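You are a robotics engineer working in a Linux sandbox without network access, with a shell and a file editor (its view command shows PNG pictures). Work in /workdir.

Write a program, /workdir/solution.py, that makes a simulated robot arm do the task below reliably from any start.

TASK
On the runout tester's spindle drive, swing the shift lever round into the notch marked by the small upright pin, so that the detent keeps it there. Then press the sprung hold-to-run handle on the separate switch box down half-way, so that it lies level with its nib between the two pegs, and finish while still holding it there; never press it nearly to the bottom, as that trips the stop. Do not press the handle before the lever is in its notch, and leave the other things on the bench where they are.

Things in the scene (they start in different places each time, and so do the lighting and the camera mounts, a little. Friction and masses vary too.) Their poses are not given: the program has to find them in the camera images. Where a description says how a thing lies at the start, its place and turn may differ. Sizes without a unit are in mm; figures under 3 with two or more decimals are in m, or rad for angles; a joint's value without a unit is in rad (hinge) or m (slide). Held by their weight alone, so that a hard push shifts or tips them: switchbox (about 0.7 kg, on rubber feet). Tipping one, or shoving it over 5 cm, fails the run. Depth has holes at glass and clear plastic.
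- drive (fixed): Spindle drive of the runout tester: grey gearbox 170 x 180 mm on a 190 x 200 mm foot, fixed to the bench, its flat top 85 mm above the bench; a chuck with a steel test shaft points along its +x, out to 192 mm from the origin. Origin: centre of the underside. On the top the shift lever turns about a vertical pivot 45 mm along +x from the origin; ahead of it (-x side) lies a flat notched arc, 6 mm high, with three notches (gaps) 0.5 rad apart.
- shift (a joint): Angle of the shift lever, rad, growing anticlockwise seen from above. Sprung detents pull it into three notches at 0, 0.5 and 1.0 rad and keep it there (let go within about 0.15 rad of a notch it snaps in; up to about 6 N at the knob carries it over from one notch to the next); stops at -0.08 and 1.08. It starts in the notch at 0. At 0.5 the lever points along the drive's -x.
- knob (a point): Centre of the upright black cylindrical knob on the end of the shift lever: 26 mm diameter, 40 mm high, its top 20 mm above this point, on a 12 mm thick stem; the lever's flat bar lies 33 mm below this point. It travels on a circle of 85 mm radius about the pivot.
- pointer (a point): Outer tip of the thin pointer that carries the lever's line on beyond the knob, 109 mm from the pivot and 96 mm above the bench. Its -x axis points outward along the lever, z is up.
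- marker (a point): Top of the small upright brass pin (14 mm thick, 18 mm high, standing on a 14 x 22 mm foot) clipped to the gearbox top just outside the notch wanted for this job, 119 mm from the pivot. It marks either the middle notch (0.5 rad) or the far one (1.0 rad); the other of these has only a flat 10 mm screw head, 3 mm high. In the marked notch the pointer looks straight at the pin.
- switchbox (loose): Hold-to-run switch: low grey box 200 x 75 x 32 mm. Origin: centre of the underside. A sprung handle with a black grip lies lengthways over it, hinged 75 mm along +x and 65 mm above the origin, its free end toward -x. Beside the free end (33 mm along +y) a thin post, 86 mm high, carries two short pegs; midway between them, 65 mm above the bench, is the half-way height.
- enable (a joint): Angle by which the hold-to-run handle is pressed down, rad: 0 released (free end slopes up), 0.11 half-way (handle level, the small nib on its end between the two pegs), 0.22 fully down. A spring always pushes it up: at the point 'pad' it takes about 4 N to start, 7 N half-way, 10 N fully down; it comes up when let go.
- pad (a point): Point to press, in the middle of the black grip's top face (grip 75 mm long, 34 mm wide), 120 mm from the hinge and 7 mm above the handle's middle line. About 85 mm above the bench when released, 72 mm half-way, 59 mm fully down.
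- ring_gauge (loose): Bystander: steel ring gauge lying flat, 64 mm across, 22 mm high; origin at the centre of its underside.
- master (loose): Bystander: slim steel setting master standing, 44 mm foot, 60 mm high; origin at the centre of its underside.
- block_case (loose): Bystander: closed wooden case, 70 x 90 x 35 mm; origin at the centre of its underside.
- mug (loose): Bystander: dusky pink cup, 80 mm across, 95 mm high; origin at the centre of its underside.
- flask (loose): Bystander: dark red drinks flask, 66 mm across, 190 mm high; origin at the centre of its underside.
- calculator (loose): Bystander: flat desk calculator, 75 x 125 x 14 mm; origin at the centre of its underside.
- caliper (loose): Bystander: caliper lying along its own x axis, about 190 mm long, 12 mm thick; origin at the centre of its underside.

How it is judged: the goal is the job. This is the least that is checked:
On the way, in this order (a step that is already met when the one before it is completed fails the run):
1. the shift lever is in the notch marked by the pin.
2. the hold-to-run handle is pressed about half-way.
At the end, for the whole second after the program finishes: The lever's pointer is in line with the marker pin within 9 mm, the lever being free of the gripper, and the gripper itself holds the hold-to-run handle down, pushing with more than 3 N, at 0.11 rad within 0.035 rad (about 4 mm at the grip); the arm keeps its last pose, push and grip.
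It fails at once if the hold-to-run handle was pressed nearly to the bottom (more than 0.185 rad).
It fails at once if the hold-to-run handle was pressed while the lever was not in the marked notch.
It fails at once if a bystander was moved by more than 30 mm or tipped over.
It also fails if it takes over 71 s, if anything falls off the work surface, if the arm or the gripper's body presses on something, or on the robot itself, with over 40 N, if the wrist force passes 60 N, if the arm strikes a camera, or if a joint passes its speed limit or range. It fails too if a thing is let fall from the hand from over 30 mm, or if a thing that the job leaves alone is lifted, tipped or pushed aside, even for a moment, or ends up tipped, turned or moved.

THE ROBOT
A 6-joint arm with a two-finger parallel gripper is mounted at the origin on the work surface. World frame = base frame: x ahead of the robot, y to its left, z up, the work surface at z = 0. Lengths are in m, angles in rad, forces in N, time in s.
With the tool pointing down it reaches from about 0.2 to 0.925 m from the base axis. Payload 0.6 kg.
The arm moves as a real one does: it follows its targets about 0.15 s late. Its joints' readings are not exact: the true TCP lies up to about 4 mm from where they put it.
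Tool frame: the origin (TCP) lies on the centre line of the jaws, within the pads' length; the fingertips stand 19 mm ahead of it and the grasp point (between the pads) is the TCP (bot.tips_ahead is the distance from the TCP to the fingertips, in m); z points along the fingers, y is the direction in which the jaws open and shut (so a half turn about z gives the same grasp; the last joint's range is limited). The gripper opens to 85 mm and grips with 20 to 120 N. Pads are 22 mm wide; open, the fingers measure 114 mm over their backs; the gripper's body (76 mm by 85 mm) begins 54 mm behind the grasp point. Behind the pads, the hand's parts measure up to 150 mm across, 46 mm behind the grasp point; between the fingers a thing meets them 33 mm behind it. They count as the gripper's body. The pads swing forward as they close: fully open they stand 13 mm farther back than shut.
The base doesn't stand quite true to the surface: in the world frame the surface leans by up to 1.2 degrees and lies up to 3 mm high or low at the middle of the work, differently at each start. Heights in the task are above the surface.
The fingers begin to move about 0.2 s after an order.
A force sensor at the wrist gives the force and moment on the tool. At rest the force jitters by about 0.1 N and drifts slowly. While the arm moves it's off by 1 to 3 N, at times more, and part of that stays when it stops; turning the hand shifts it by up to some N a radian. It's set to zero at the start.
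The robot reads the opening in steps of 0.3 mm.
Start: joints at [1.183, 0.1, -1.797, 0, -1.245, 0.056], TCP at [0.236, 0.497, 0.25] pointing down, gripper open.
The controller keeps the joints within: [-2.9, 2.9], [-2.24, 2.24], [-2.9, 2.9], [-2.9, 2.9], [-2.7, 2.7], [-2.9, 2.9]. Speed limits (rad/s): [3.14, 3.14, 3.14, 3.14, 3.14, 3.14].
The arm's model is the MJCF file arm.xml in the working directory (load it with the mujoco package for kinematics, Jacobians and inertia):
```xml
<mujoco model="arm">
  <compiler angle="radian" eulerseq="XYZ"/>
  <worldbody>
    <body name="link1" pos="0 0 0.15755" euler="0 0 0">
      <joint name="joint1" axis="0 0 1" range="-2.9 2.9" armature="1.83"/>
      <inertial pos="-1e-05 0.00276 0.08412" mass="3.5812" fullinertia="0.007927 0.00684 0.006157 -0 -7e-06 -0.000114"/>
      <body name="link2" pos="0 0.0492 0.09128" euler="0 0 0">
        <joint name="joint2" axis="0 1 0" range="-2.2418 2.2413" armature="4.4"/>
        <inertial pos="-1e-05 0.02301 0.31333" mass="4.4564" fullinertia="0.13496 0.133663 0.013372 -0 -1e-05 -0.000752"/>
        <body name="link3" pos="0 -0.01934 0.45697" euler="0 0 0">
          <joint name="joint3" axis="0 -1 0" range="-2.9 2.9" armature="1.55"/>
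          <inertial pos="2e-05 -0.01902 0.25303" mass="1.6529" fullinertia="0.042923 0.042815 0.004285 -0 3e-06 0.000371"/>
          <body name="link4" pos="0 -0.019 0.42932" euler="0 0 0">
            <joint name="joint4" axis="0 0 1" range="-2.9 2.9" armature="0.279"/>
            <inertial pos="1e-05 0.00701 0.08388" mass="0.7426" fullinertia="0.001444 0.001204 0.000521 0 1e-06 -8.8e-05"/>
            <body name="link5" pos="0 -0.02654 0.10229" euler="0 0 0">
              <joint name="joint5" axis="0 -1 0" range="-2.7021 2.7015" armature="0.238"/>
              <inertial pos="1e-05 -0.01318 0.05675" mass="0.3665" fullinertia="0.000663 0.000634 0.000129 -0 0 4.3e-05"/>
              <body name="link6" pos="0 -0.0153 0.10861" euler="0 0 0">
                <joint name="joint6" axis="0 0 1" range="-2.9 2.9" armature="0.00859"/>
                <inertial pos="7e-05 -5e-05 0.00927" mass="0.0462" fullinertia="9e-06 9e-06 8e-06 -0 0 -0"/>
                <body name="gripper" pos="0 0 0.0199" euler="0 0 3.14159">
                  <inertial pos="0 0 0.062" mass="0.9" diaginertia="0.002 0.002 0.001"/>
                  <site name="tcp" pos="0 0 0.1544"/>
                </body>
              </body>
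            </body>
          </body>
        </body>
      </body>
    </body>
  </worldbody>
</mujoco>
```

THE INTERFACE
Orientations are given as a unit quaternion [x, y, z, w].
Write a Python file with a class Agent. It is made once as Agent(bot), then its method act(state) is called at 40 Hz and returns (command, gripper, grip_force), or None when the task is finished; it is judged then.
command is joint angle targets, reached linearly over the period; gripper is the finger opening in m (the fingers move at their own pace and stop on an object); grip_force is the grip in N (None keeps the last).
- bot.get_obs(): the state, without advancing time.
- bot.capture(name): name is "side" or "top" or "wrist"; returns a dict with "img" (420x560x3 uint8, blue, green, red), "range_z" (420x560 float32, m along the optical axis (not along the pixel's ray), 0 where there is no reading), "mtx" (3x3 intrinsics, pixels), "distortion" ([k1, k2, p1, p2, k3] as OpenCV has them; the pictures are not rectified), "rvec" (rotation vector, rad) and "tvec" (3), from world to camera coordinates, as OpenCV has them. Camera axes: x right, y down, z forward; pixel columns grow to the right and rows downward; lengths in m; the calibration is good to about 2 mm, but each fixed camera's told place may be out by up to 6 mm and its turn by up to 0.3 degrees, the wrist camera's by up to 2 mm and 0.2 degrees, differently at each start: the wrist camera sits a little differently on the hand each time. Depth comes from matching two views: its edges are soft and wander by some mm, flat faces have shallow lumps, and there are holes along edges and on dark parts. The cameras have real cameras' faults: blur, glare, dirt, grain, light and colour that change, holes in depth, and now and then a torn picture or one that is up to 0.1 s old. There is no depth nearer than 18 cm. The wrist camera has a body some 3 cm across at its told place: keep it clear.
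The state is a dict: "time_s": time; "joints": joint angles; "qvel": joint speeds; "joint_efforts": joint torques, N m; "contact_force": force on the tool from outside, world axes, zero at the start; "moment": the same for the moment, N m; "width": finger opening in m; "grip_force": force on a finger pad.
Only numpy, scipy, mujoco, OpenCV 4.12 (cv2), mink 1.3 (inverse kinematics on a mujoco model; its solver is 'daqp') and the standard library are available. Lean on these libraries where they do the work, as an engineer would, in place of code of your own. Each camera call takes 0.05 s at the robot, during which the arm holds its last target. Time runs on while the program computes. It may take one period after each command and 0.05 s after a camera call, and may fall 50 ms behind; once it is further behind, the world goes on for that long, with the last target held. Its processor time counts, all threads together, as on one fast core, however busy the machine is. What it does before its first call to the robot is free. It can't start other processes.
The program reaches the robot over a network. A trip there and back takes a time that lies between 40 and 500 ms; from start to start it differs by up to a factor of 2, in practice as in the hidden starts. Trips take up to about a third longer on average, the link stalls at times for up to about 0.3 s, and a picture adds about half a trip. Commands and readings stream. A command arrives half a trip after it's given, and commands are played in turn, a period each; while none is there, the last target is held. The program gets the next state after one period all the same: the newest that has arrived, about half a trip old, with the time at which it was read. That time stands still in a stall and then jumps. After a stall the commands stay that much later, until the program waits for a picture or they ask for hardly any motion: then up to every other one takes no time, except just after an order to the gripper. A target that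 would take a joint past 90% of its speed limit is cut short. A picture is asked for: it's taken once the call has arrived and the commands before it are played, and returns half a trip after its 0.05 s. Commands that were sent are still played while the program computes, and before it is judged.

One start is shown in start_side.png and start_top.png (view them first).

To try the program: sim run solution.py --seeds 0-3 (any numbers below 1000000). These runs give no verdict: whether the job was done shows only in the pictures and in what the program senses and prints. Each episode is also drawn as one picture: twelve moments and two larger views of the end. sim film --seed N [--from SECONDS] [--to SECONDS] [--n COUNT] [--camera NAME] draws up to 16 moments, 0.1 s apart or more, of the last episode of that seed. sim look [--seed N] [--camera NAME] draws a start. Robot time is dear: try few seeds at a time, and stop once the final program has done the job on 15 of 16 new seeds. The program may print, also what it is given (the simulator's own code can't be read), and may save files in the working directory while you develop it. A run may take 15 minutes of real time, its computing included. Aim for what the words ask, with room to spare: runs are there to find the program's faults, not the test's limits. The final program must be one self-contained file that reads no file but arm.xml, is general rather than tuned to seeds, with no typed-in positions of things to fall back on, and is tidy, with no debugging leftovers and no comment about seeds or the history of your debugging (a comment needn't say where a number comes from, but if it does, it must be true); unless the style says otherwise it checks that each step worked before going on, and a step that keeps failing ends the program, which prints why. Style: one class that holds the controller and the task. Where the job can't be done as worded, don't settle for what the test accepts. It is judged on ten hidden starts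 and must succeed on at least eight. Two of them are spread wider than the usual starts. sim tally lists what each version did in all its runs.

View /workdir/start_side.png

View /workdir/start_top.png

```bash
cd /workdir; ls -la; cat arm.xml | head -5; sim --help; sim run --help; sim look --help; sim film --help; nproc; python -c "import matplotlib; print('mpl')"
```

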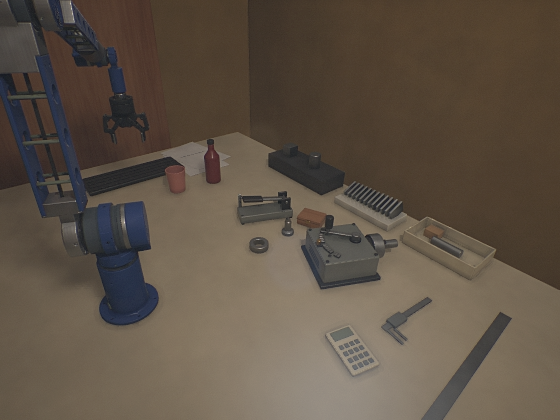

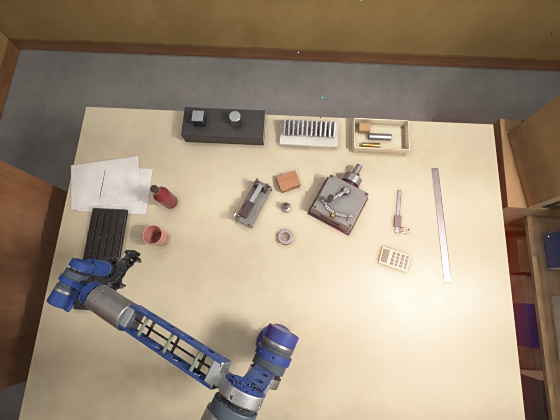

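```text
total 520
drwxr-xr-x  3 agent agent   4096 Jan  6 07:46 .
drwxr-xr-x 23 root  root    4096 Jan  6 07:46 ..
-rw-r--r--  1 agent agent   2065 Jan  1  1970 arm.xml
drwxr-xr-x  2 agent agent   4096 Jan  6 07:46 pics
-rw-r--r--  1 agent agent 286707 Jan  1  1970 start_side.png
-rw-r--r--  1 agent agent 226913 Jan  1  1970 start_top.png
<mujoco model="arm">
  <compiler angle="radian" eulerseq="XYZ"/>
  <worldbody>
    <body name="link1" pos="0 0 0.15755" euler="0 0 0">
      <joint name="joint1" axis="0 0 1" range="-2.9 2.9" armature="1.83"/>
usage: sim [-h] {run,look,film,tally} ...

positional arguments:
  {run,look,film,tally}

options:
  -h, --help            show this help message and exit
usage: sim run [-h] [--seeds SEEDS] [--film] program

positional arguments:
  program

options:
  -h, --help     show this help message and exit
  --seeds SEEDS
  --film
usage: sim look [-h] [--seed SEED] [--camera CAMERA]

options:
  -h, --help       show this help message and exit
  --seed SEED
  --camera CAMERA
usage: sim film [-h] [--seed SEED] [--from START] [--to STOP] [--n N]
                [--camera CAMERA]

options:
  -h, --help       show this help message and exit
  --seed SEED
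  --from START
  --to STOP
  --n N
  --camera CAMERA
4
Traceback (most recent call last):
  File "<string>", line 1, in <module>
    import matplotlib; print('mpl')
    ^^^^^^^^^^^^^^^^^
ModuleNotFoundError: No module named 'matplotlib'
```

```bash
cd /workdir; for s in 1 2 3 4 5 6; do sim look --seed $s --camera top; done; sim look --seed 1 --camera wrist; ls pics; sim tally
```

```text
picture: /workdir/pics/look_1.png
picture: /workdir/pics/look_2.png
picture: /workdir/pics/look_3.png
picture: /workdir/pics/look_4.png
picture: /workdir/pics/look_5.png
picture: /workdir/pics/look_6.png
picture: /workdir/pics/look_7.png
look_1.png
look_2.png
look_3.png
look_4.png
look_5.png
look_6.png
look_7.png
no runs yet
```

```bash
cd /workdir; python -c "
import cv2,numpy as np
I=[cv2.imread(f'pics/look_{i}.png') for i in range(1,8)]
print([i.shape for i in I])
cv2.imwrite('m.png',np.vstack([np.hstack(I[:3]),np.hstack(I[3:6])]))"
```

View /workdir/m.png

View /workdir/pics/look_7.png

```text
[(420, 560, 3), (420, 560, 3), (420, 560, 3), (420, 560, 3), (420, 560, 3), (420, 560, 3), (420, 560, 3)]
```

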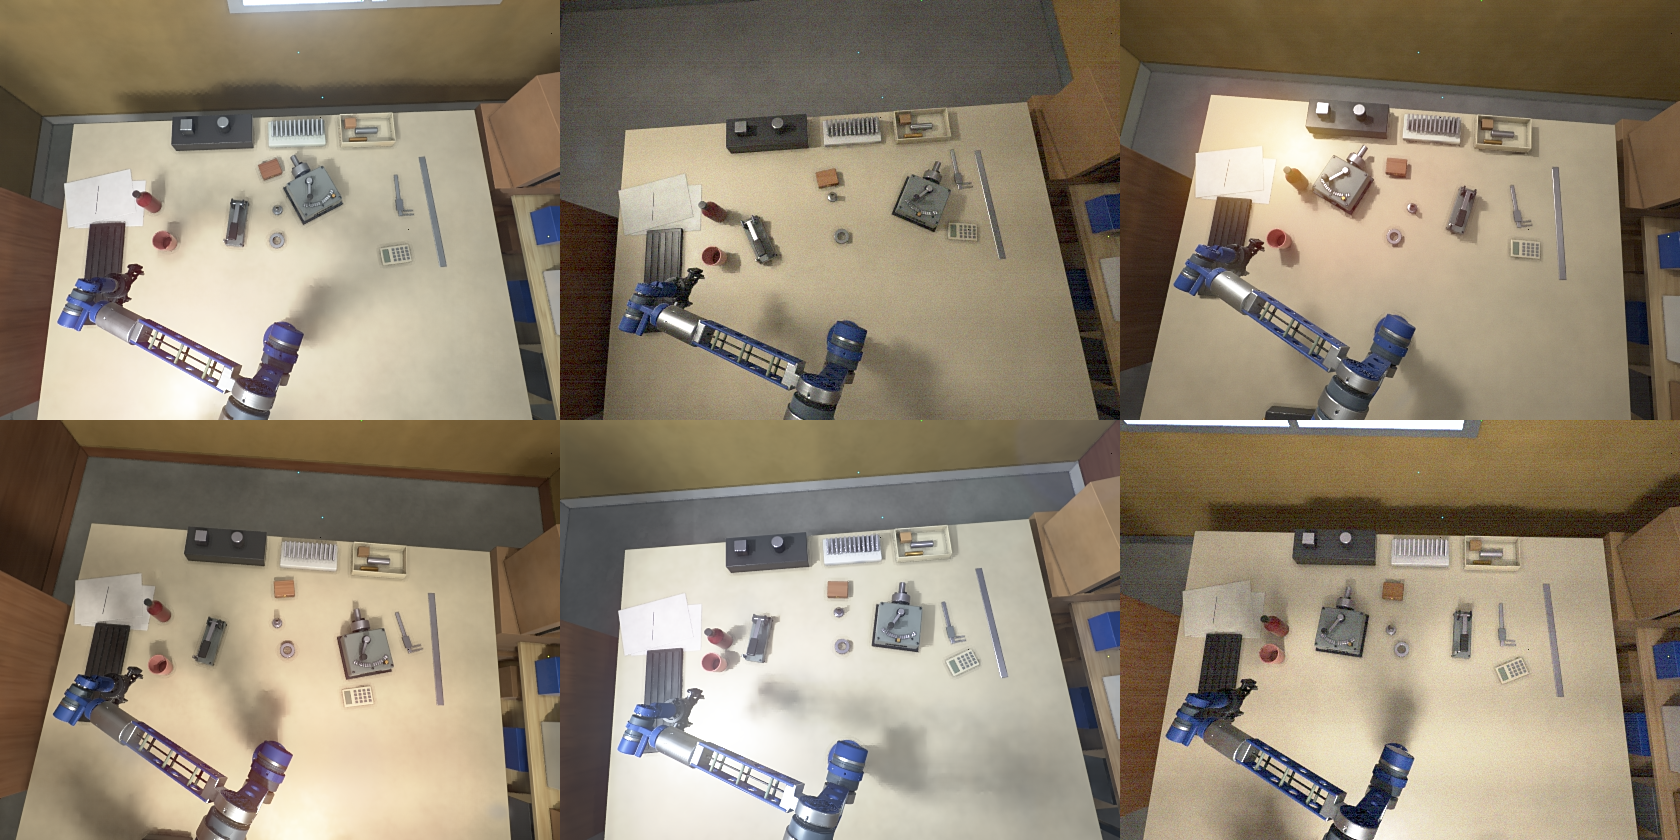

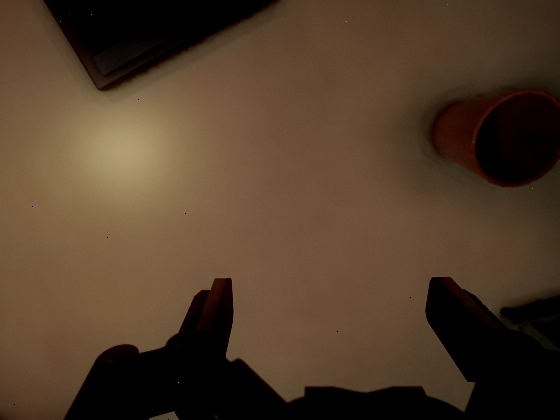

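```bash
cd /workdir; mkdir -p data; cat > grab.py <<'E'
import pickle,glob,numpy as np
class Agent:
    def __init__(s,bot):
        s.bot=bot
    def act(s,st):
        d={'st':st,'tips':s.bot.tips_ahead}
        for n in ['top','side','wrist','top','side']:
            d.setdefault(n,[]).append(s.bot.capture(n))
            print(n,s.bot.get_obs()['time_s'])
        k=len(glob.glob('/workdir/data/g*.pkl'))
        pickle.dump(d,open(f'/workdir/data/g{k}.pkl','wb'))
        print(k,st,[a for a in dir(s.bot) if a[0]!='_'])
        return None
E
time sim run grab.py --seeds 2-3; ls data
```

```text
seed 2: ran (2.4 s)
  peaks (forces smoothed over 0.04 s; joint_speed as a share of its limit): {'wrist_N': 0.02, 'joint_speed': 0.0}
  printed:
    top 0.2333
    side 0.4417
    wrist 0.65
    top 0.8417
    side 1.05
    1 {'time_s': 0.0, 'joints': array([ 1.18341842e+00,  1.00336296e-01, -1.79841395e+00,  6.50448101e-05,
           -1.24474239e+00,  5.64160629e-02]), 'qvel': array([ 5.38821552e-05, -1.49936544e-04,  4.54894674e-04,  3.05529451e-04,
            6.92730501e-04, -2.49603659e-04]), 'joint_efforts': array([ 1.19531458e-02, -1.72650562e+01,  1.39166621e+01, -4.57596838e-01,
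           -8.97459631e-03, -6.95910779e-03]), 'contact_force': array([0., 0., 0.]), 'moment': array([-0.00010025,  0.00094876,  0.00071546]), 'grip_force': 0.0, 'width': 0.085525} ['IKError', 'capture', 'get_obs', 'tips_ahead']
seed 3: ran (2.14 s)
  peaks (forces smoothed over 0.04 s; joint_speed as a share of its limit): {'wrist_N': 0.02, 'joint_speed': 0.0}
  printed:
    top 0.1333
    side 0.3
    wrist 0.4583
    top 0.625
    side 0.8
    0 {'time_s': 0.0, 'joints': array([ 1.18339091e+00,  9.98161542e-02, -1.79842626e+00,  5.15963829e-05,
           -1.24471369e+00,  5.63995948e-02]), 'qvel': array([-2.39106349e-04, -8.16891553e-05, -5.20819589e-05,  2.98101266e-04,
           -8.90208904e-04, -8.80074800e-05]), 'joint_efforts': array([ 3.08328189e-01, -1.93582487e+01,  1.39242584e+01, -4.12415873e-01,
           -7.89804281e-04, -1.39019812e-03]), 'contact_force': array([0., 0., 0.]), 'moment': array([-0.00514123,  0.00080526,  0.00391929]), 'grip_force': 0.0, 'width': 0.085525} ['IKError', 'capture', 'get_obs', 'tips_ahead']
2 run
g0.pkl
g1.pkl

real	0m2.983s
user	0m0.018s
sys	0m0.004s
```

```bash
cd /workdir; cat > v1.py <<'E'
import pickle,numpy as np,cv2,mujoco
np.set_printoptions(precision=4,suppress=True)
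m=mujoco.MjModel.from_xml_path('arm.xml');D=mujoco.MjData(m)
def cloud(c):
    u,v=np.meshgrid(np.arange(560.),np.arange(420.))
    n=cv2.undistortPoints(np.stack([u,v],-1).reshape(-1,1,2),c['mtx'],np.array(c['distortion'])).reshape(420,560,2)
    z=c['range_z'];P=np.dstack([n*z[...,None],z]);R=cv2.Rodrigues(np.array(c['rvec']))[0]
    return (P-np.array(c['tvec']))@R
rows=[]
for k in range(2):
    d=pickle.load(open(f'data/g{k}.pkl','rb'))
    D.qpos[:]=d['st']['joints'];mujoco.mj_kinematics(m,D);p=D.site_xpos[0];Rt=D.site_xmat[0].reshape(3,3);print(p,Rt)
    r=[]
    for n in ['top','side','wrist']:
        c=d[n][0];R=cv2.Rodrigues(np.array(c['rvec']))[0];o=-R.T@c['tvec']
        print(n,c.keys(),c['mtx'].ravel(),c['distortion'],o,R[2])
        if n=='wrist':print(Rt.T@(o-p),Rt.T@R.T)
        P=cloud(c);h=cv2.applyColorMap(np.clip((P[...,2]+.02)/.16*255,0,255).astype('u1'),cv2.COLORMAP_TURBO);h[c['range_z']==0]=0;r.append(h)
    rows.append(np.hstack(r))
cv2.imwrite('m.png',np.vstack(rows))
E
python v1.py
```

View /workdir/m.png

```text
[0.2359 0.4962 0.2496] [[ 0.4294  0.9031 -0.0006]
 [ 0.9031 -0.4294 -0.0012]
 [-0.0014  0.     -1.    ]]
top dict_keys(['img', 'range_z', 'mtx', 'distortion', 'rvec', 'tvec']) [334.1625   0.     284.925    0.     334.1625 211.5125   0.       0.
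   1.    ] [0. 0. 0. 0. 0.] [ 0.1811 -0.034   1.4261] [ 0.2241  0.0138 -0.9745]
side dict_keys(['img', 'range_z', 'mtx', 'distortion', 'rvec', 'tvec']) [360.22   0.   279.5    0.   360.22 209.5    0.     0.     1.  ] [0. 0. 0. 0. 0.] [-0.1948 -0.7703  0.6882] [ 0.5956  0.6288 -0.4998]
wrist dict_keys(['img', 'range_z', 'mtx', 'distortion', 'rvec', 'tvec']) [340.2      0.     280.3313   0.     339.885  211.2325   0.       0.
   1.    ] [-0.0533  0.0614 -0.0001  0.0003 -0.0201] [0.251  0.5794 0.3728] [-0.1356 -0.2839 -0.9492]
[ 0.0815 -0.0221 -0.1233] [[-0.001  -0.9496 -0.3133]
 [ 1.     -0.0009 -0.0006]
 [ 0.0003 -0.3133  0.9496]]
[0.2359 0.4962 0.2494] [[ 0.4294  0.9031 -0.0008]
 [ 0.9031 -0.4294 -0.0017]
 [-0.0019  0.     -1.    ]]
top dict_keys(['img', 'range_z', 'mtx', 'distortion', 'rvec', 'tvec']) [334.1625   0.     284.925    0.     334.1625 211.5125   0.       0.
   1.    ] [0. 0. 0. 0. 0.] [ 0.1915 -0.0289  1.4321] [ 0.2339 -0.0075 -0.9722]
side dict_keys(['img', 'range_z', 'mtx', 'distortion', 'rvec', 'tvec']) [360.22   0.   279.5    0.   360.22 209.5    0.     0.     1.  ] [0. 0. 0. 0. 0.] [-0.1672 -0.7821  0.7306] [ 0.5783  0.622  -0.5279]
wrist dict_keys(['img', 'range_z', 'mtx', 'distortion', 'rvec', 'tvec']) [340.2      0.     280.3313   0.     339.885  211.2325   0.       0.
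   1.    ] [-0.0533  0.0614 -0.0001  0.0003 -0.0201] [0.251  0.5795 0.3725] [-0.1358 -0.2844 -0.949 ]
[ 0.0815 -0.0221 -0.1233] [[-0.001  -0.9496 -0.3133]
 [ 1.     -0.0009 -0.0006]
 [ 0.0003 -0.3133  0.9496]]
```

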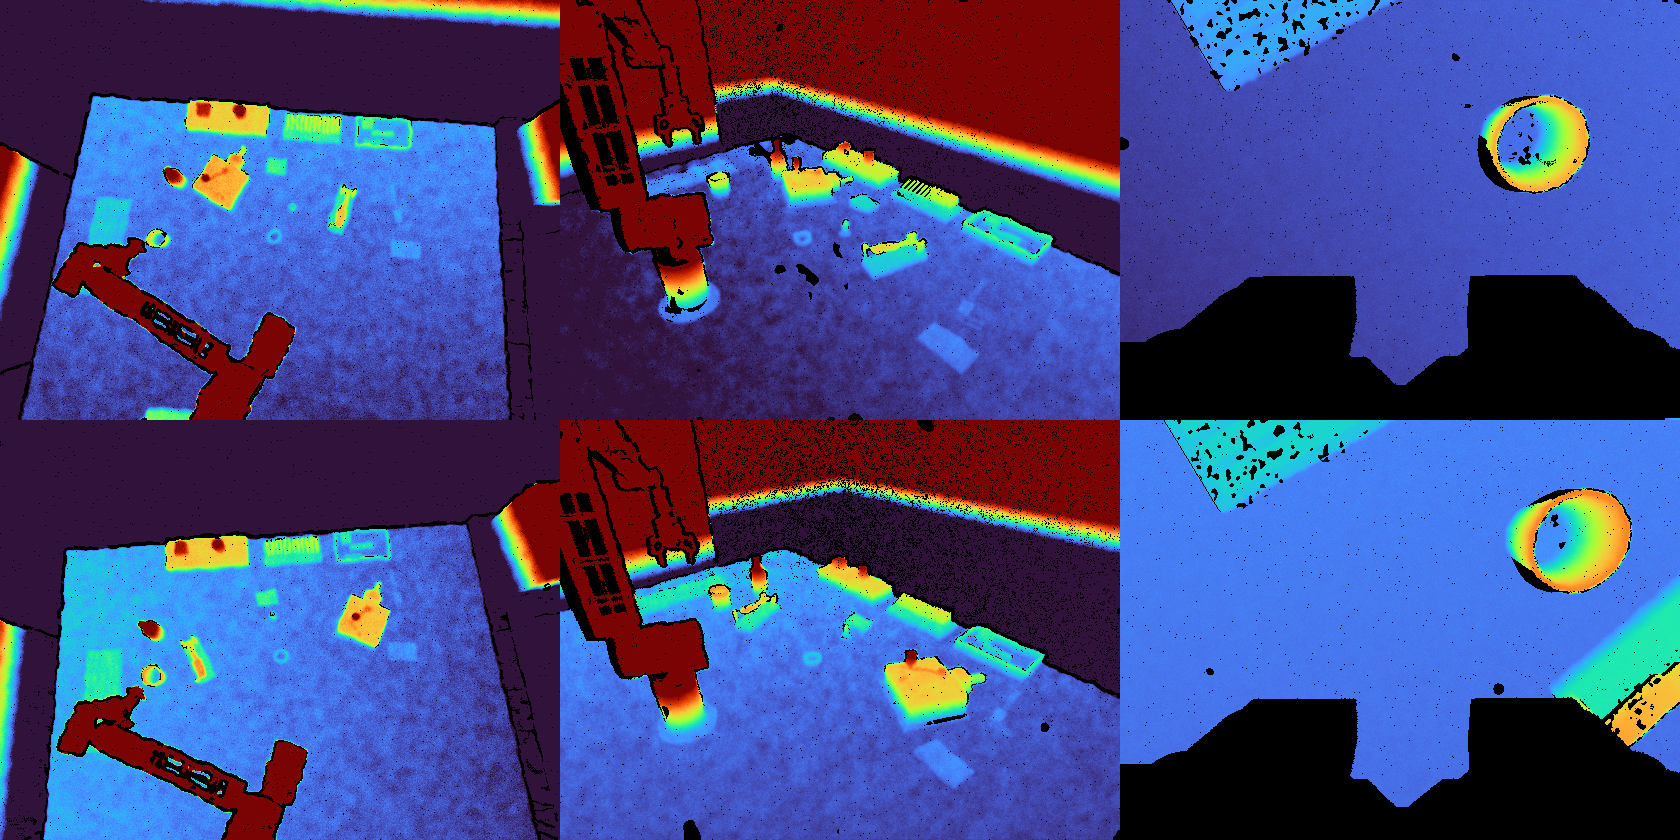

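```bash
cd /workdir; cat > grab.py <<'E'
import pickle,glob,numpy as np,cv2,mujoco,mink
from scipy.spatial.transform import Rotation as Ro
def cloud(c):
    u,v=np.meshgrid(np.arange(560.),np.arange(420.))
    n=cv2.undistortPoints(np.stack([u,v],-1).reshape(-1,1,2),c['mtx'],np.array(c['distortion'])).reshape(420,560,2)
    z=c['range_z'];P=np.dstack([n*z[...,None],z]);R=cv2.Rodrigues(np.array(c['rvec']))[0]
    return ((P-np.array(c['tvec']))@R)[z>0]
def coarse(c):
    P=cloud(c);P=P[(P[:,0]>.3)&(P[:,0]<.8)&(abs(P[:,1])<.42)]
    k=abs(P[:,2])<.02
    for t in(.01,.006):
        A=np.c_[P[:,:2],np.ones(len(P))];w=np.linalg.lstsq(A[k],P[k,2],rcond=None)[0];h=P[:,2]-A@w;k=abs(h)<t
    H=np.zeros((90,150),'f4');np.maximum.at(H,(((P[:,0]-.3)/.006).astype(int),((P[:,1]+.42)/.006).astype(int)),h)
    n,l,s,ce=cv2.connectedComponentsWithStats((H>.022).astype('u1'))
    o=[]
    for i in np.argsort(-s[1:,4])+1:
        r=cv2.minAreaRect(np.argwhere(l==i).astype('f4'))
        if max(r[1])*.006>.16 and ce[i][1]*.006+.3<.72:o.append(np.array(r[0])*.006+[.3,-.42])
    return o[:2]
class Agent:
    def __init__(s,bot):
        s.bot=bot;s.m=mujoco.MjModel.from_xml_path('arm.xml');s.c=mink.Configuration(s.m);s.t=mink.FrameTask('tcp','site',1,1);s.g=s.run();s.w=.085
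    def act(s,st):
        s.st=st;q=next(s.g,None)
        return None if q is None else (q,s.w,40)
    def ik(s,p,yaw):
        s.c.update(s.q);R=Ro.from_euler('xz',[np.pi,yaw]).as_matrix()
        s.t.set_target(mink.SE3.from_rotation_and_translation(mink.SO3.from_matrix(R),p))
        for _ in range(3):s.c.integrate_inplace(mink.solve_ik(s.c,[s.t],1,'daqp',1e-9),1)
        s.q=s.c.q.copy();return s.q
    def mv(s,p,yaw,T):
        a=s.p.copy();b=np.r_[p,yaw]
        for u in np.linspace(0,1,int(T*40)):
            s.p=a+(b-a)*u**3*(10-15*u+6*u*u);yield s.ik(s.p[:3],s.p[3])
    def run(s):
        s.q=s.st['joints'].copy();s.c.update(s.q);T=s.c.get_transform_frame_to_world('tcp','site').as_matrix();s.p=np.r_[T[:3,3],np.arctan2(T[1,0],T[0,0])]
        d={n:[s.bot.capture(n)] for n in('top','side')};d['wrist']=[];d['st']=[]
        o=coarse(d['top'][0]);print(o)
        yield from s.mv(s.p[:3]+[0,0,.05],s.p[3],.6)
        for c in sorted(o,key=lambda c:-c[1]):
            for k,(yaw,z,off) in enumerate([(0,.29,.045),(.9,.26,.05),(-.9,.26,.0)]):
                yield from s.mv(np.r_[c-off*np.array([np.cos(yaw),np.sin(yaw)]),z],yaw,2)
                for _ in range(24):yield s.q
                d['wrist'].append(s.bot.capture('wrist'));d['st'].append(s.bot.get_obs())
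                print(s.st['joints']-s.q,s.st['contact_force'])
        pickle.dump(d,open(f'/workdir/data/c{int(abs(o[0][0])*1e4)}.pkl','wb'))
E
python -c "
import grab,pickle
for k in range(2):print(grab.coarse(pickle.load(open(f'data/g{k}.pkl','rb'))['top'][0]))" && sim run grab.py --seeds 2-4; ls data
```

```text
[array([0.65151723, 0.25179309]), array([ 0.52793122, -0.25764754])]
[array([ 0.558, -0.339]), array([0.43514034, 0.33481197])]
seed 2: ran (19.29 s)
  peaks (forces smoothed over 0.04 s; joint_speed as a share of its limit): {'wrist_N': 0.93, 'joint_speed': 0.65}
  printed:
    [array([ 0.558, -0.339]), array([0.43514034, 0.33481197])]
    [ 4.25793517e-04 -2.70984552e-05 -4.21250400e-04  5.27480130e-05
     -1.70723519e-05  4.36652229e-05] [-0.66200253 -0.86748912  0.41532879]
    [ 1.02323477e-04  1.52886229e-05  3.30454255e-05  7.69237624e-05
      5.67223513e-06 -2.67440531e-05] [-0.06350745 -0.29447308  0.17199096]
    [-1.53775550e-05 -1.13543708e-04 -9.55808263e-05 -8.12108271e-05
      6.82518587e-05 -7.00613250e-06] [-1.58479161 -0.22344793 -0.1388266 ]
    [ 1.01285148e-03 -8.99818633e-04 -6.02461013e-04 -9.33420634e-05
     -1.17806064e-05  6.17345877e-05] [-0.72987336 -0.7315749   0.26781242]
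    [ 4.14531472e-05 -1.38743573e-04 -1.50363271e-05 -9.76441965e-05
     -3.89508780e-05 -4.39654828e-05] [ 0.03055958 -0.09314622  0.12968934]
    [-1.56385189e-04 -2.15315312e-05  1.03600790e-05  5.83227889e-05
      1.12771746e-04 -8.94152587e-05] [-1.78604764 -0.48384799 -0.14783743]
seed 3: ran (18.95 s)
  peaks (forces smoothed over 0.04 s; joint_speed as a share of its limit): {'wrist_N': 0.87, 'joint_speed': 0.53}
  printed:
    [array([0.65151723, 0.25179309]), array([ 0.52793122, -0.25764754])]
    [ 6.52887045e-04 -2.98405891e-04 -1.81455291e-04  5.55552236e-05
     -1.15918794e-05  4.23219596e-05] [ 0.05635207 -1.25766126 -0.45502085]
    [ 9.38963864e-05 -3.75752541e-05  4.21236780e-05  4.37523877e-05
     -2.84103892e-05 -1.37323795e-05] [ 0.21695219 -0.34201382 -0.5584721 ]
    [-6.87124603e-05 -2.61129249e-05 -1.12328164e-04 -1.20006849e-04
      5.71795523e-05 -1.17916642e-06] [-0.28254377 -1.19964958 -0.50773937]
    [ 7.27589823e-04 -1.14721454e-04 -1.17436147e-04 -9.95805638e-05
      5.71476796e-05 -1.09800063e-05] [ 0.1877596  -1.12534476 -0.72392216]
    [ 5.93370438e-05 -1.28394469e-04  1.95212048e-06 -1.01912861e-04
     -2.69826765e-05 -2.68077598e-05] [ 0.09016596 -0.31607811 -0.44817908]
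    [-3.96501084e-04 -1.33356142e-05 -1.64831763e-06  6.88029570e-05
      1.72214875e-04 -3.14524617e-04] [-0.5681458  -1.53334382 -0.13636222]
seed 4: ran (19.37 s)
  peaks (forces smoothed over 0.04 s; joint_speed as a share of its limit): {'wrist_N': 0.88, 'joint_speed': 0.64}
  printed:
    [array([ 0.498, -0.342]), array([0.46361538, 0.29607692])]
    [ 6.33555255e-04 -7.95470012e-05 -4.22302550e-05  7.08742941e-05
     -4.19561705e-05  4.91274124e-05] [0.51523831 2.57335626 0.40113417]
    [ 7.62754743e-05  1.79101107e-04  1.26708995e-04 -7.61762247e-05
     -2.40840336e-06  1.30330359e-04] [-0.09908469  0.343312   -0.0051999 ]
    [-2.76881234e-05 -1.05958878e-04 -1.02560663e-04 -7.05071710e-05
      6.89240071e-05 -1.86972831e-05] [1.6901708  3.38141789 0.45102788]
    [ 9.80748790e-04 -5.44550276e-04 -3.47861849e-04 -7.55060951e-05
     -2.72240578e-06  3.40309112e-06] [ 0.33207158  2.42908242 -0.01477564]
    [ 5.25042516e-05 -1.41872178e-04  1.54824083e-05 -8.39008761e-05
     -2.18550978e-05 -2.89980871e-05] [-0.04048652  0.46718523  0.10729176]
    [-1.83535677e-04  4.29897927e-06 -4.64521555e-07  8.22506894e-05
      1.00877010e-04 -5.25181450e-05] [ 2.01115376  3.76623272 -0.07820266]
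seed 2 drawn, picture: /workdir/pics/film_5_2.png
seed 3 drawn, picture: /workdir/pics/film_5_3.png
seed 4 drawn, picture: /workdir/pics/film_5_4.png
3 run
c4980.pkl
c5580.pkl
c6515.pkl
g0.pkl
g1.pkl
```

```bash
cd /workdir; cat > v2.py <<'E'
import pickle,numpy as np,cv2,sys
def cloud(c):
    u,v=np.meshgrid(np.arange(560.),np.arange(420.))
    n=cv2.undistortPoints(np.stack([u,v],-1).reshape(-1,1,2),c['mtx'],np.array(c['distortion'])).reshape(420,560,2)
    z=c['range_z'];P=np.dstack([n*z[...,None],z]);R=cv2.Rodrigues(np.array(c['rvec']))[0]
    return (P-np.array(c['tvec']))@R
for f in sys.argv[1:]:
    d=pickle.load(open(f'data/{f}.pkl','rb'));a=[];b=[]
    for c in d['wrist']:
        P=cloud(c);h=cv2.applyColorMap(np.clip((P[...,2]+.01)/.17*255,0,255).astype('u1'),cv2.COLORMAP_TURBO);h[c['range_z']==0]=0;b.append(h[:320]);a.append(c['img'][:320])
    cv2.imwrite(f'm_{f}.png',np.vstack([np.hstack(a[:3]),np.hstack(b[:3]),np.hstack(a[3:]),np.hstack(b[3:])]))
E
python v2.py c4980 c5580 c6515
```

View /workdir/m_c4980.png

View /workdir/m_c6515.png

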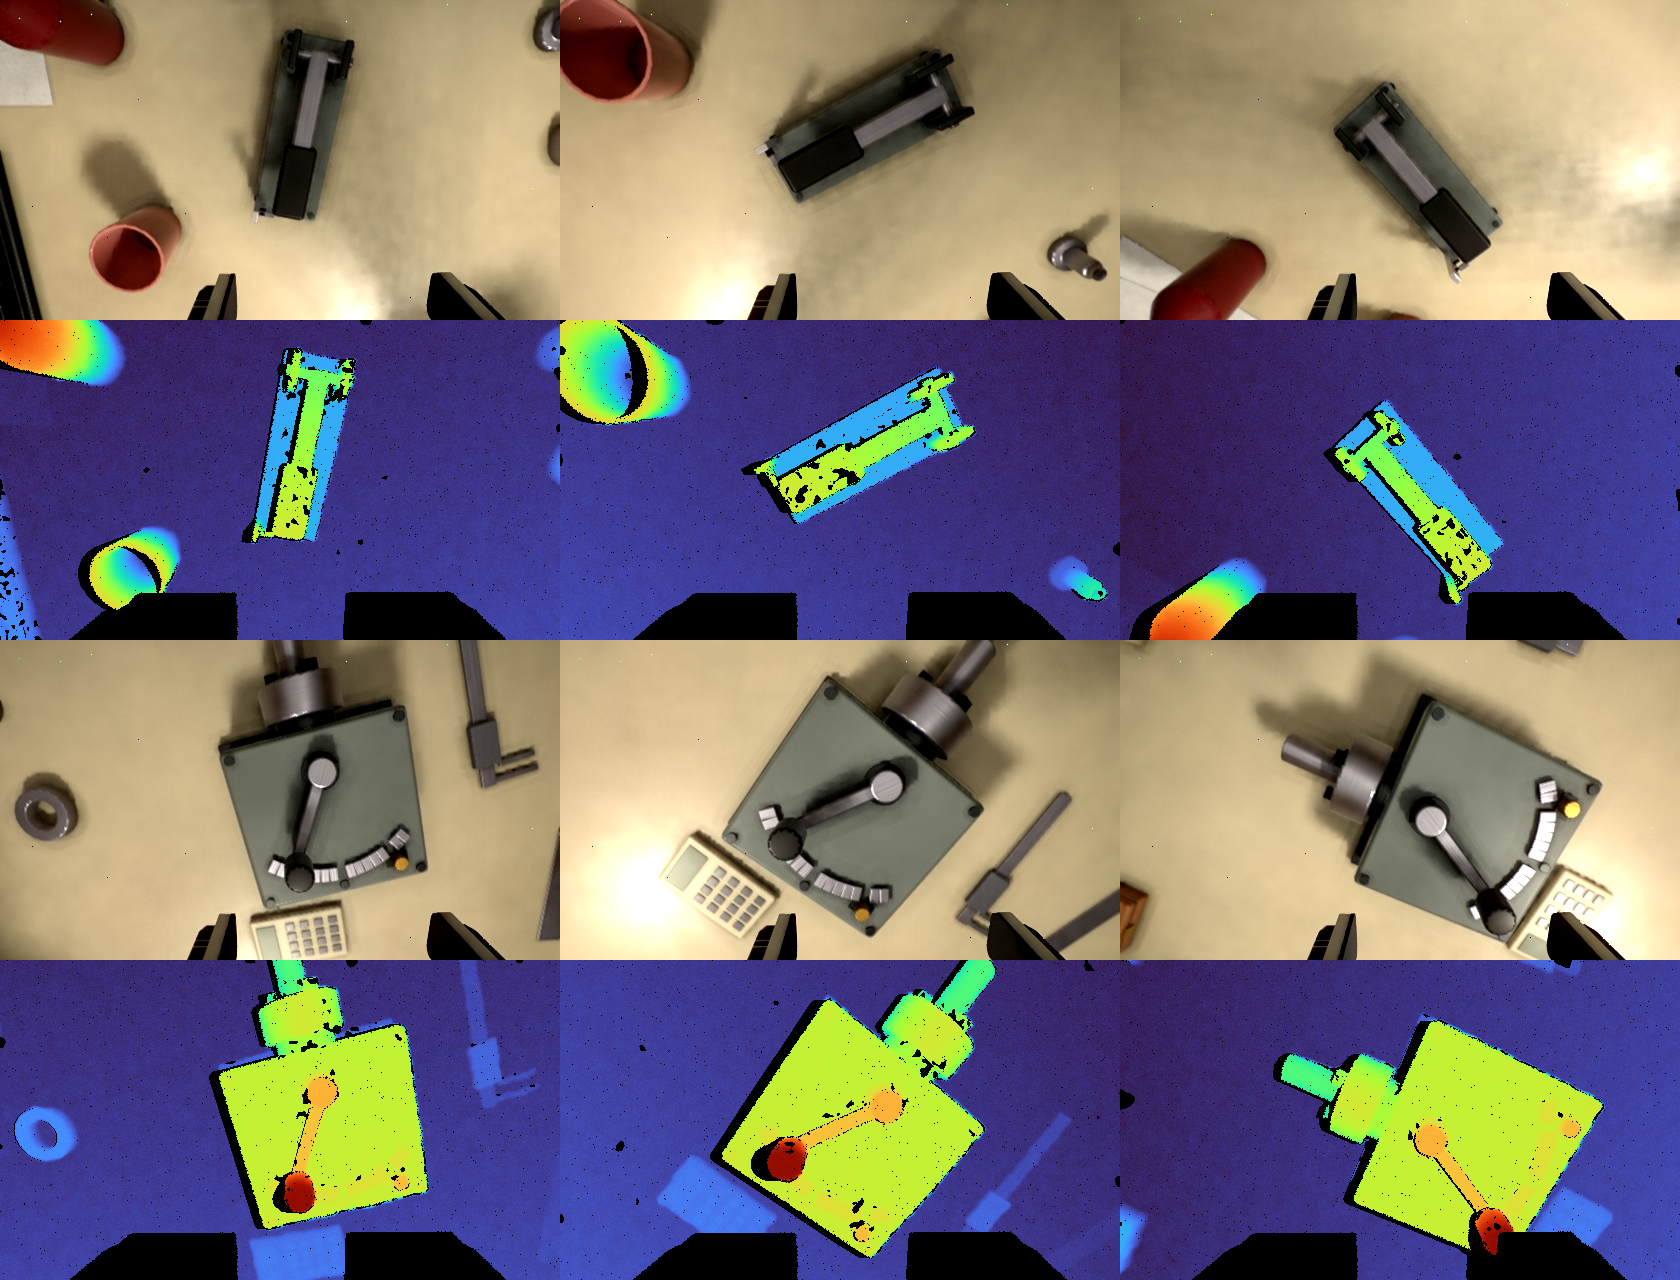

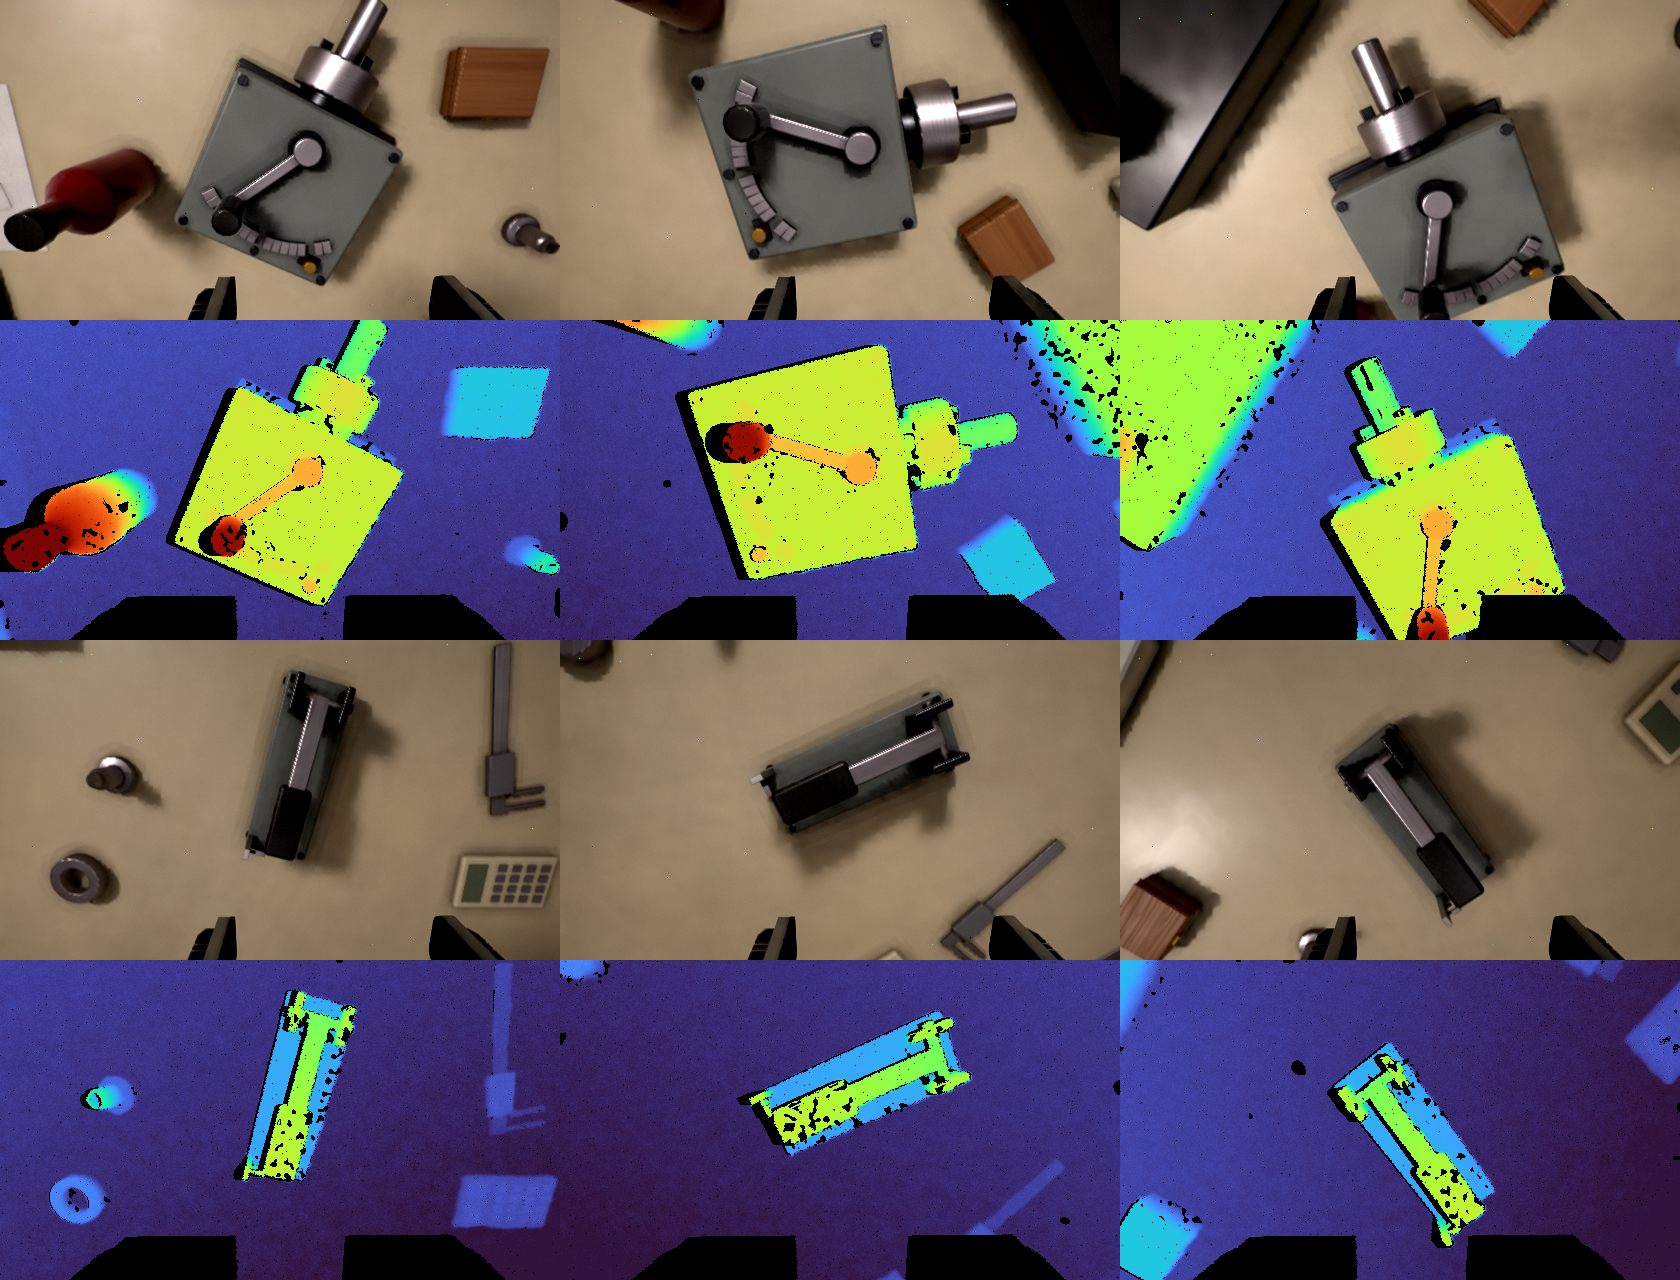

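```bash
cd /workdir; cat > v3.py <<'E'
import pickle,numpy as np,cv2,sys
from v2 import cloud
np.set_printoptions(precision=1,suppress=True,linewidth=200)
out=[]
for f,sw in (('c4980',0),('c6515',3),('c5580',0)):
  d=pickle.load(open(f'data/{f}.pkl','rb'));row=[]
  for i,isw in ((sw,1),(sw+1,1),(3-sw,0),(4-sw,0)):
    c=d['wrist'][i];P=cloud(c)[c['range_z']>0];k=abs(P[:,2])<.02
    for t in(.006,.003,.002):
        A=np.c_[P[:,:2],np.ones(len(P))];w=np.linalg.lstsq(A[k],P[k,2],rcond=None)[0];h=P[:,2]-A@w;k=abs(h)<t
    o=P[:,:2].min(0);ij=((P[:,:2]-o)/.002).astype(int);H=np.zeros(ij.max(0)+1,'f4');np.maximum.at(H,tuple(ij.T),h)
    M=((H>.025) if isw else (H>.075)).astype('u1');M=cv2.morphologyEx(M,cv2.MORPH_CLOSE,np.ones((5,5)));M=cv2.morphologyEx(M,cv2.MORPH_OPEN,cv2.getStructuringElement(2,(9,9) if isw else (41,41)))
    n,l,s,ce=cv2.connectedComponentsWithStats(M);R=cv2.Rodrigues(c['rvec'])[0];cam=((-R.T@c['tvec'])[:2]-o)/.002
    j=1+np.argmin(np.linalg.norm(ce[1:,::-1]-cam,axis=1));r=cv2.minAreaRect(np.argwhere(l==j).astype('f4'))
    a=(np.radians(r[2])+np.pi/4)%(np.pi/2)-np.pi/4;ctr=(np.array(r[0])+.5)*.002+o
    L=(P[:,:2]-ctr)@np.array([[np.cos(a),-np.sin(a)],[np.sin(a),np.cos(a)]])
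    print(f,i,w*1000,ctr*1000,round(a,3),np.array(r[1])*2)
    if isw:
        print([round(1000*np.median(h[(abs(L[:,0]-x)<.004)&(abs(L[:,1])<.006)]),1) for x in np.arange(-.08,.09,.01)], np.median(h[(abs(L[:,0]-.02)<.02)&(abs(abs(L[:,1])-.027)<.005)]))
    else:
        print('top',np.median(h[(abs(L[:,0]-.04)<.02)&(abs(abs(L[:,1])-.05)<.02)]),'hub',np.median(h[np.hypot(L[:,0]-.045,L[:,1])<.008]),'knob',np.percentile(h[(h>.13)&(abs(L).max(1)<.09)],[50,90])*1000)
    G=np.full((220,140),-1,'f4');ij=np.floor((np.array([.21,.105])-L)/.0015).astype(int);k=(ij>=0).all(1)&(ij<G.shape).all(1);np.maximum.at(G,tuple(ij[k].T),h[k])
    im=cv2.applyColorMap(np.clip((G-(.02 if isw else .04))/(.08 if isw else .11)*255,0,255).astype('u1'),cv2.COLORMAP_TURBO);im[G<-.5]=0;im=cv2.resize(im,None,fx=3,fy=3,interpolation=0)
    im[20::40,::4]=255;im[::4,10::40]=255;row.append(im)
  out.append(np.hstack(row))
cv2.imwrite('m.png',np.vstack(out[:2]))
E
python v3.py
```

View /workdir/m.png

```text
c4980 0 [-14.3  -4.9   4.6] [466.8 295.3] -0.195 [ 77.7 198.5]
[np.float64(89.4), np.float64(89.0), np.float64(88.0), np.float64(86.9), np.float64(85.7), np.float64(84.4), np.float64(83.3), np.float64(79.9), np.float64(79.0), np.float64(77.7), np.float64(76.6), np.float64(75.4), np.float64(74.4), np.float64(73.2), np.float64(71.9), np.float64(70.9), np.float64(69.6)] 0.032554333810363115
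c4980 1 [-15.3  -6.    5.5] [470.4 295.5] -0.186 [ 77.1 199.5]
[np.float64(89.6), np.float64(88.2), np.float64(87.6), np.float64(86.1), np.float64(85.3), np.float64(84.0), np.float64(82.7), np.float64(79.8), np.float64(78.6), np.float64(77.4), np.float64(76.2), np.float64(75.3), np.float64(74.1), np.float64(72.9), np.float64(71.8), np.float64(70.6), np.float64(57.3)] 0.032359788847021315
c4980 3 [-15.9  -1.9   5.5] [ 465.5 -367.1] 0.263 [177.8 181.5]
top 0.08539715717716594 hub 0.10758137172245494 knob [154.9 156.3]
c4980 4 [-16.4  -2.8   5.6] [ 467.3 -365.7] 0.245 [176.1 182.4]
top 0.08544539362360205 hub 0.10749647524485308 knob [155.1 156.2]
c6515 3 [ 15.7   7.7 -10.6] [ 532.4 -254.8] -0.263 [ 77.5 193. ]
[np.float64(88.7), np.float64(88.1), np.float64(86.8), np.float64(85.8), np.float64(84.7), np.float64(83.3), np.float64(82.2), np.float64(79.3), np.float64(78.1), np.float64(77.0), np.float64(75.8), np.float64(74.6), np.float64(73.5), np.float64(72.5), np.float64(71.5), np.float64(70.0), np.float64(35.8)] 0.0321464343270324
c6515 4 [ 14.5   6.6 -10.3] [ 533.2 -253.3] -0.271 [ 77. 197.]
[np.float64(89.1), np.float64(87.5), np.float64(86.7), np.float64(85.4), np.float64(84.3), np.float64(83.5), np.float64(82.3), np.float64(79.1), np.float64(77.9), np.float64(76.8), np.float64(75.8), np.float64(74.7), np.float64(73.7), np.float64(72.5), np.float64(71.3), np.float64(70.3), np.float64(47.2)] 0.032136184608104
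c6515 0 [ 16.7   5.5 -11.5] [607.6 267.8] -0.464 [179.8 178. ]
top 0.08494032476218669 hub 0.10691416165535698 knob [154.  155.4]
c6515 1 [ 15.4   4.2 -10.4] [608.8 268. ] -0.464 [179.8 179.8]
top 0.084984977654934 hub 0.10683617454530214 knob [154.3 155.5]
c5580 0 [ 2.5 10.2 -2.1] [433.9 333.2] 0.385 [196.4  76.2]
[np.float64(89.5), np.float64(88.4), np.float64(87.3), np.float64(86.3), np.float64(85.4), np.float64(83.9), np.float64(82.7), np.float64(79.5), np.float64(78.1), np.float64(77.1), np.float64(76.1), np.float64(74.9), np.float64(73.9), np.float64(72.5), np.float64(71.7), np.float64(70.4), np.float64(68.0)] 0.032049773886488206
c5580 1 [ 2.8 10.7 -2.5] [437.6 334.3] 0.377 [193.9  78. ]
[np.float64(88.8), np.float64(87.8), np.float64(86.6), np.float64(85.7), np.float64(84.8), np.float64(83.4), np.float64(82.2), np.float64(79.3), np.float64(78.1), np.float64(76.8), np.float64(75.8), np.float64(74.6), np.float64(73.9), np.float64(72.6), np.float64(71.3), np.float64(70.2), np.float64(42.6)] 0.03230435736580715
c5580 3 [ 0.2 12.8 -2.6] [ 539.4 -379.2] -0.49 [180.  176.9]
top 0.08487964630537724 hub 0.10660934362583696 knob [154.1 155.4]
c5580 4 [ 1.3 13.5 -3. ] [ 544.8 -383.8] -0.785 [195.2 168.3]
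top 0.08472598906009321 hub 0.09727057342146 knob [154.3 155.4]
```

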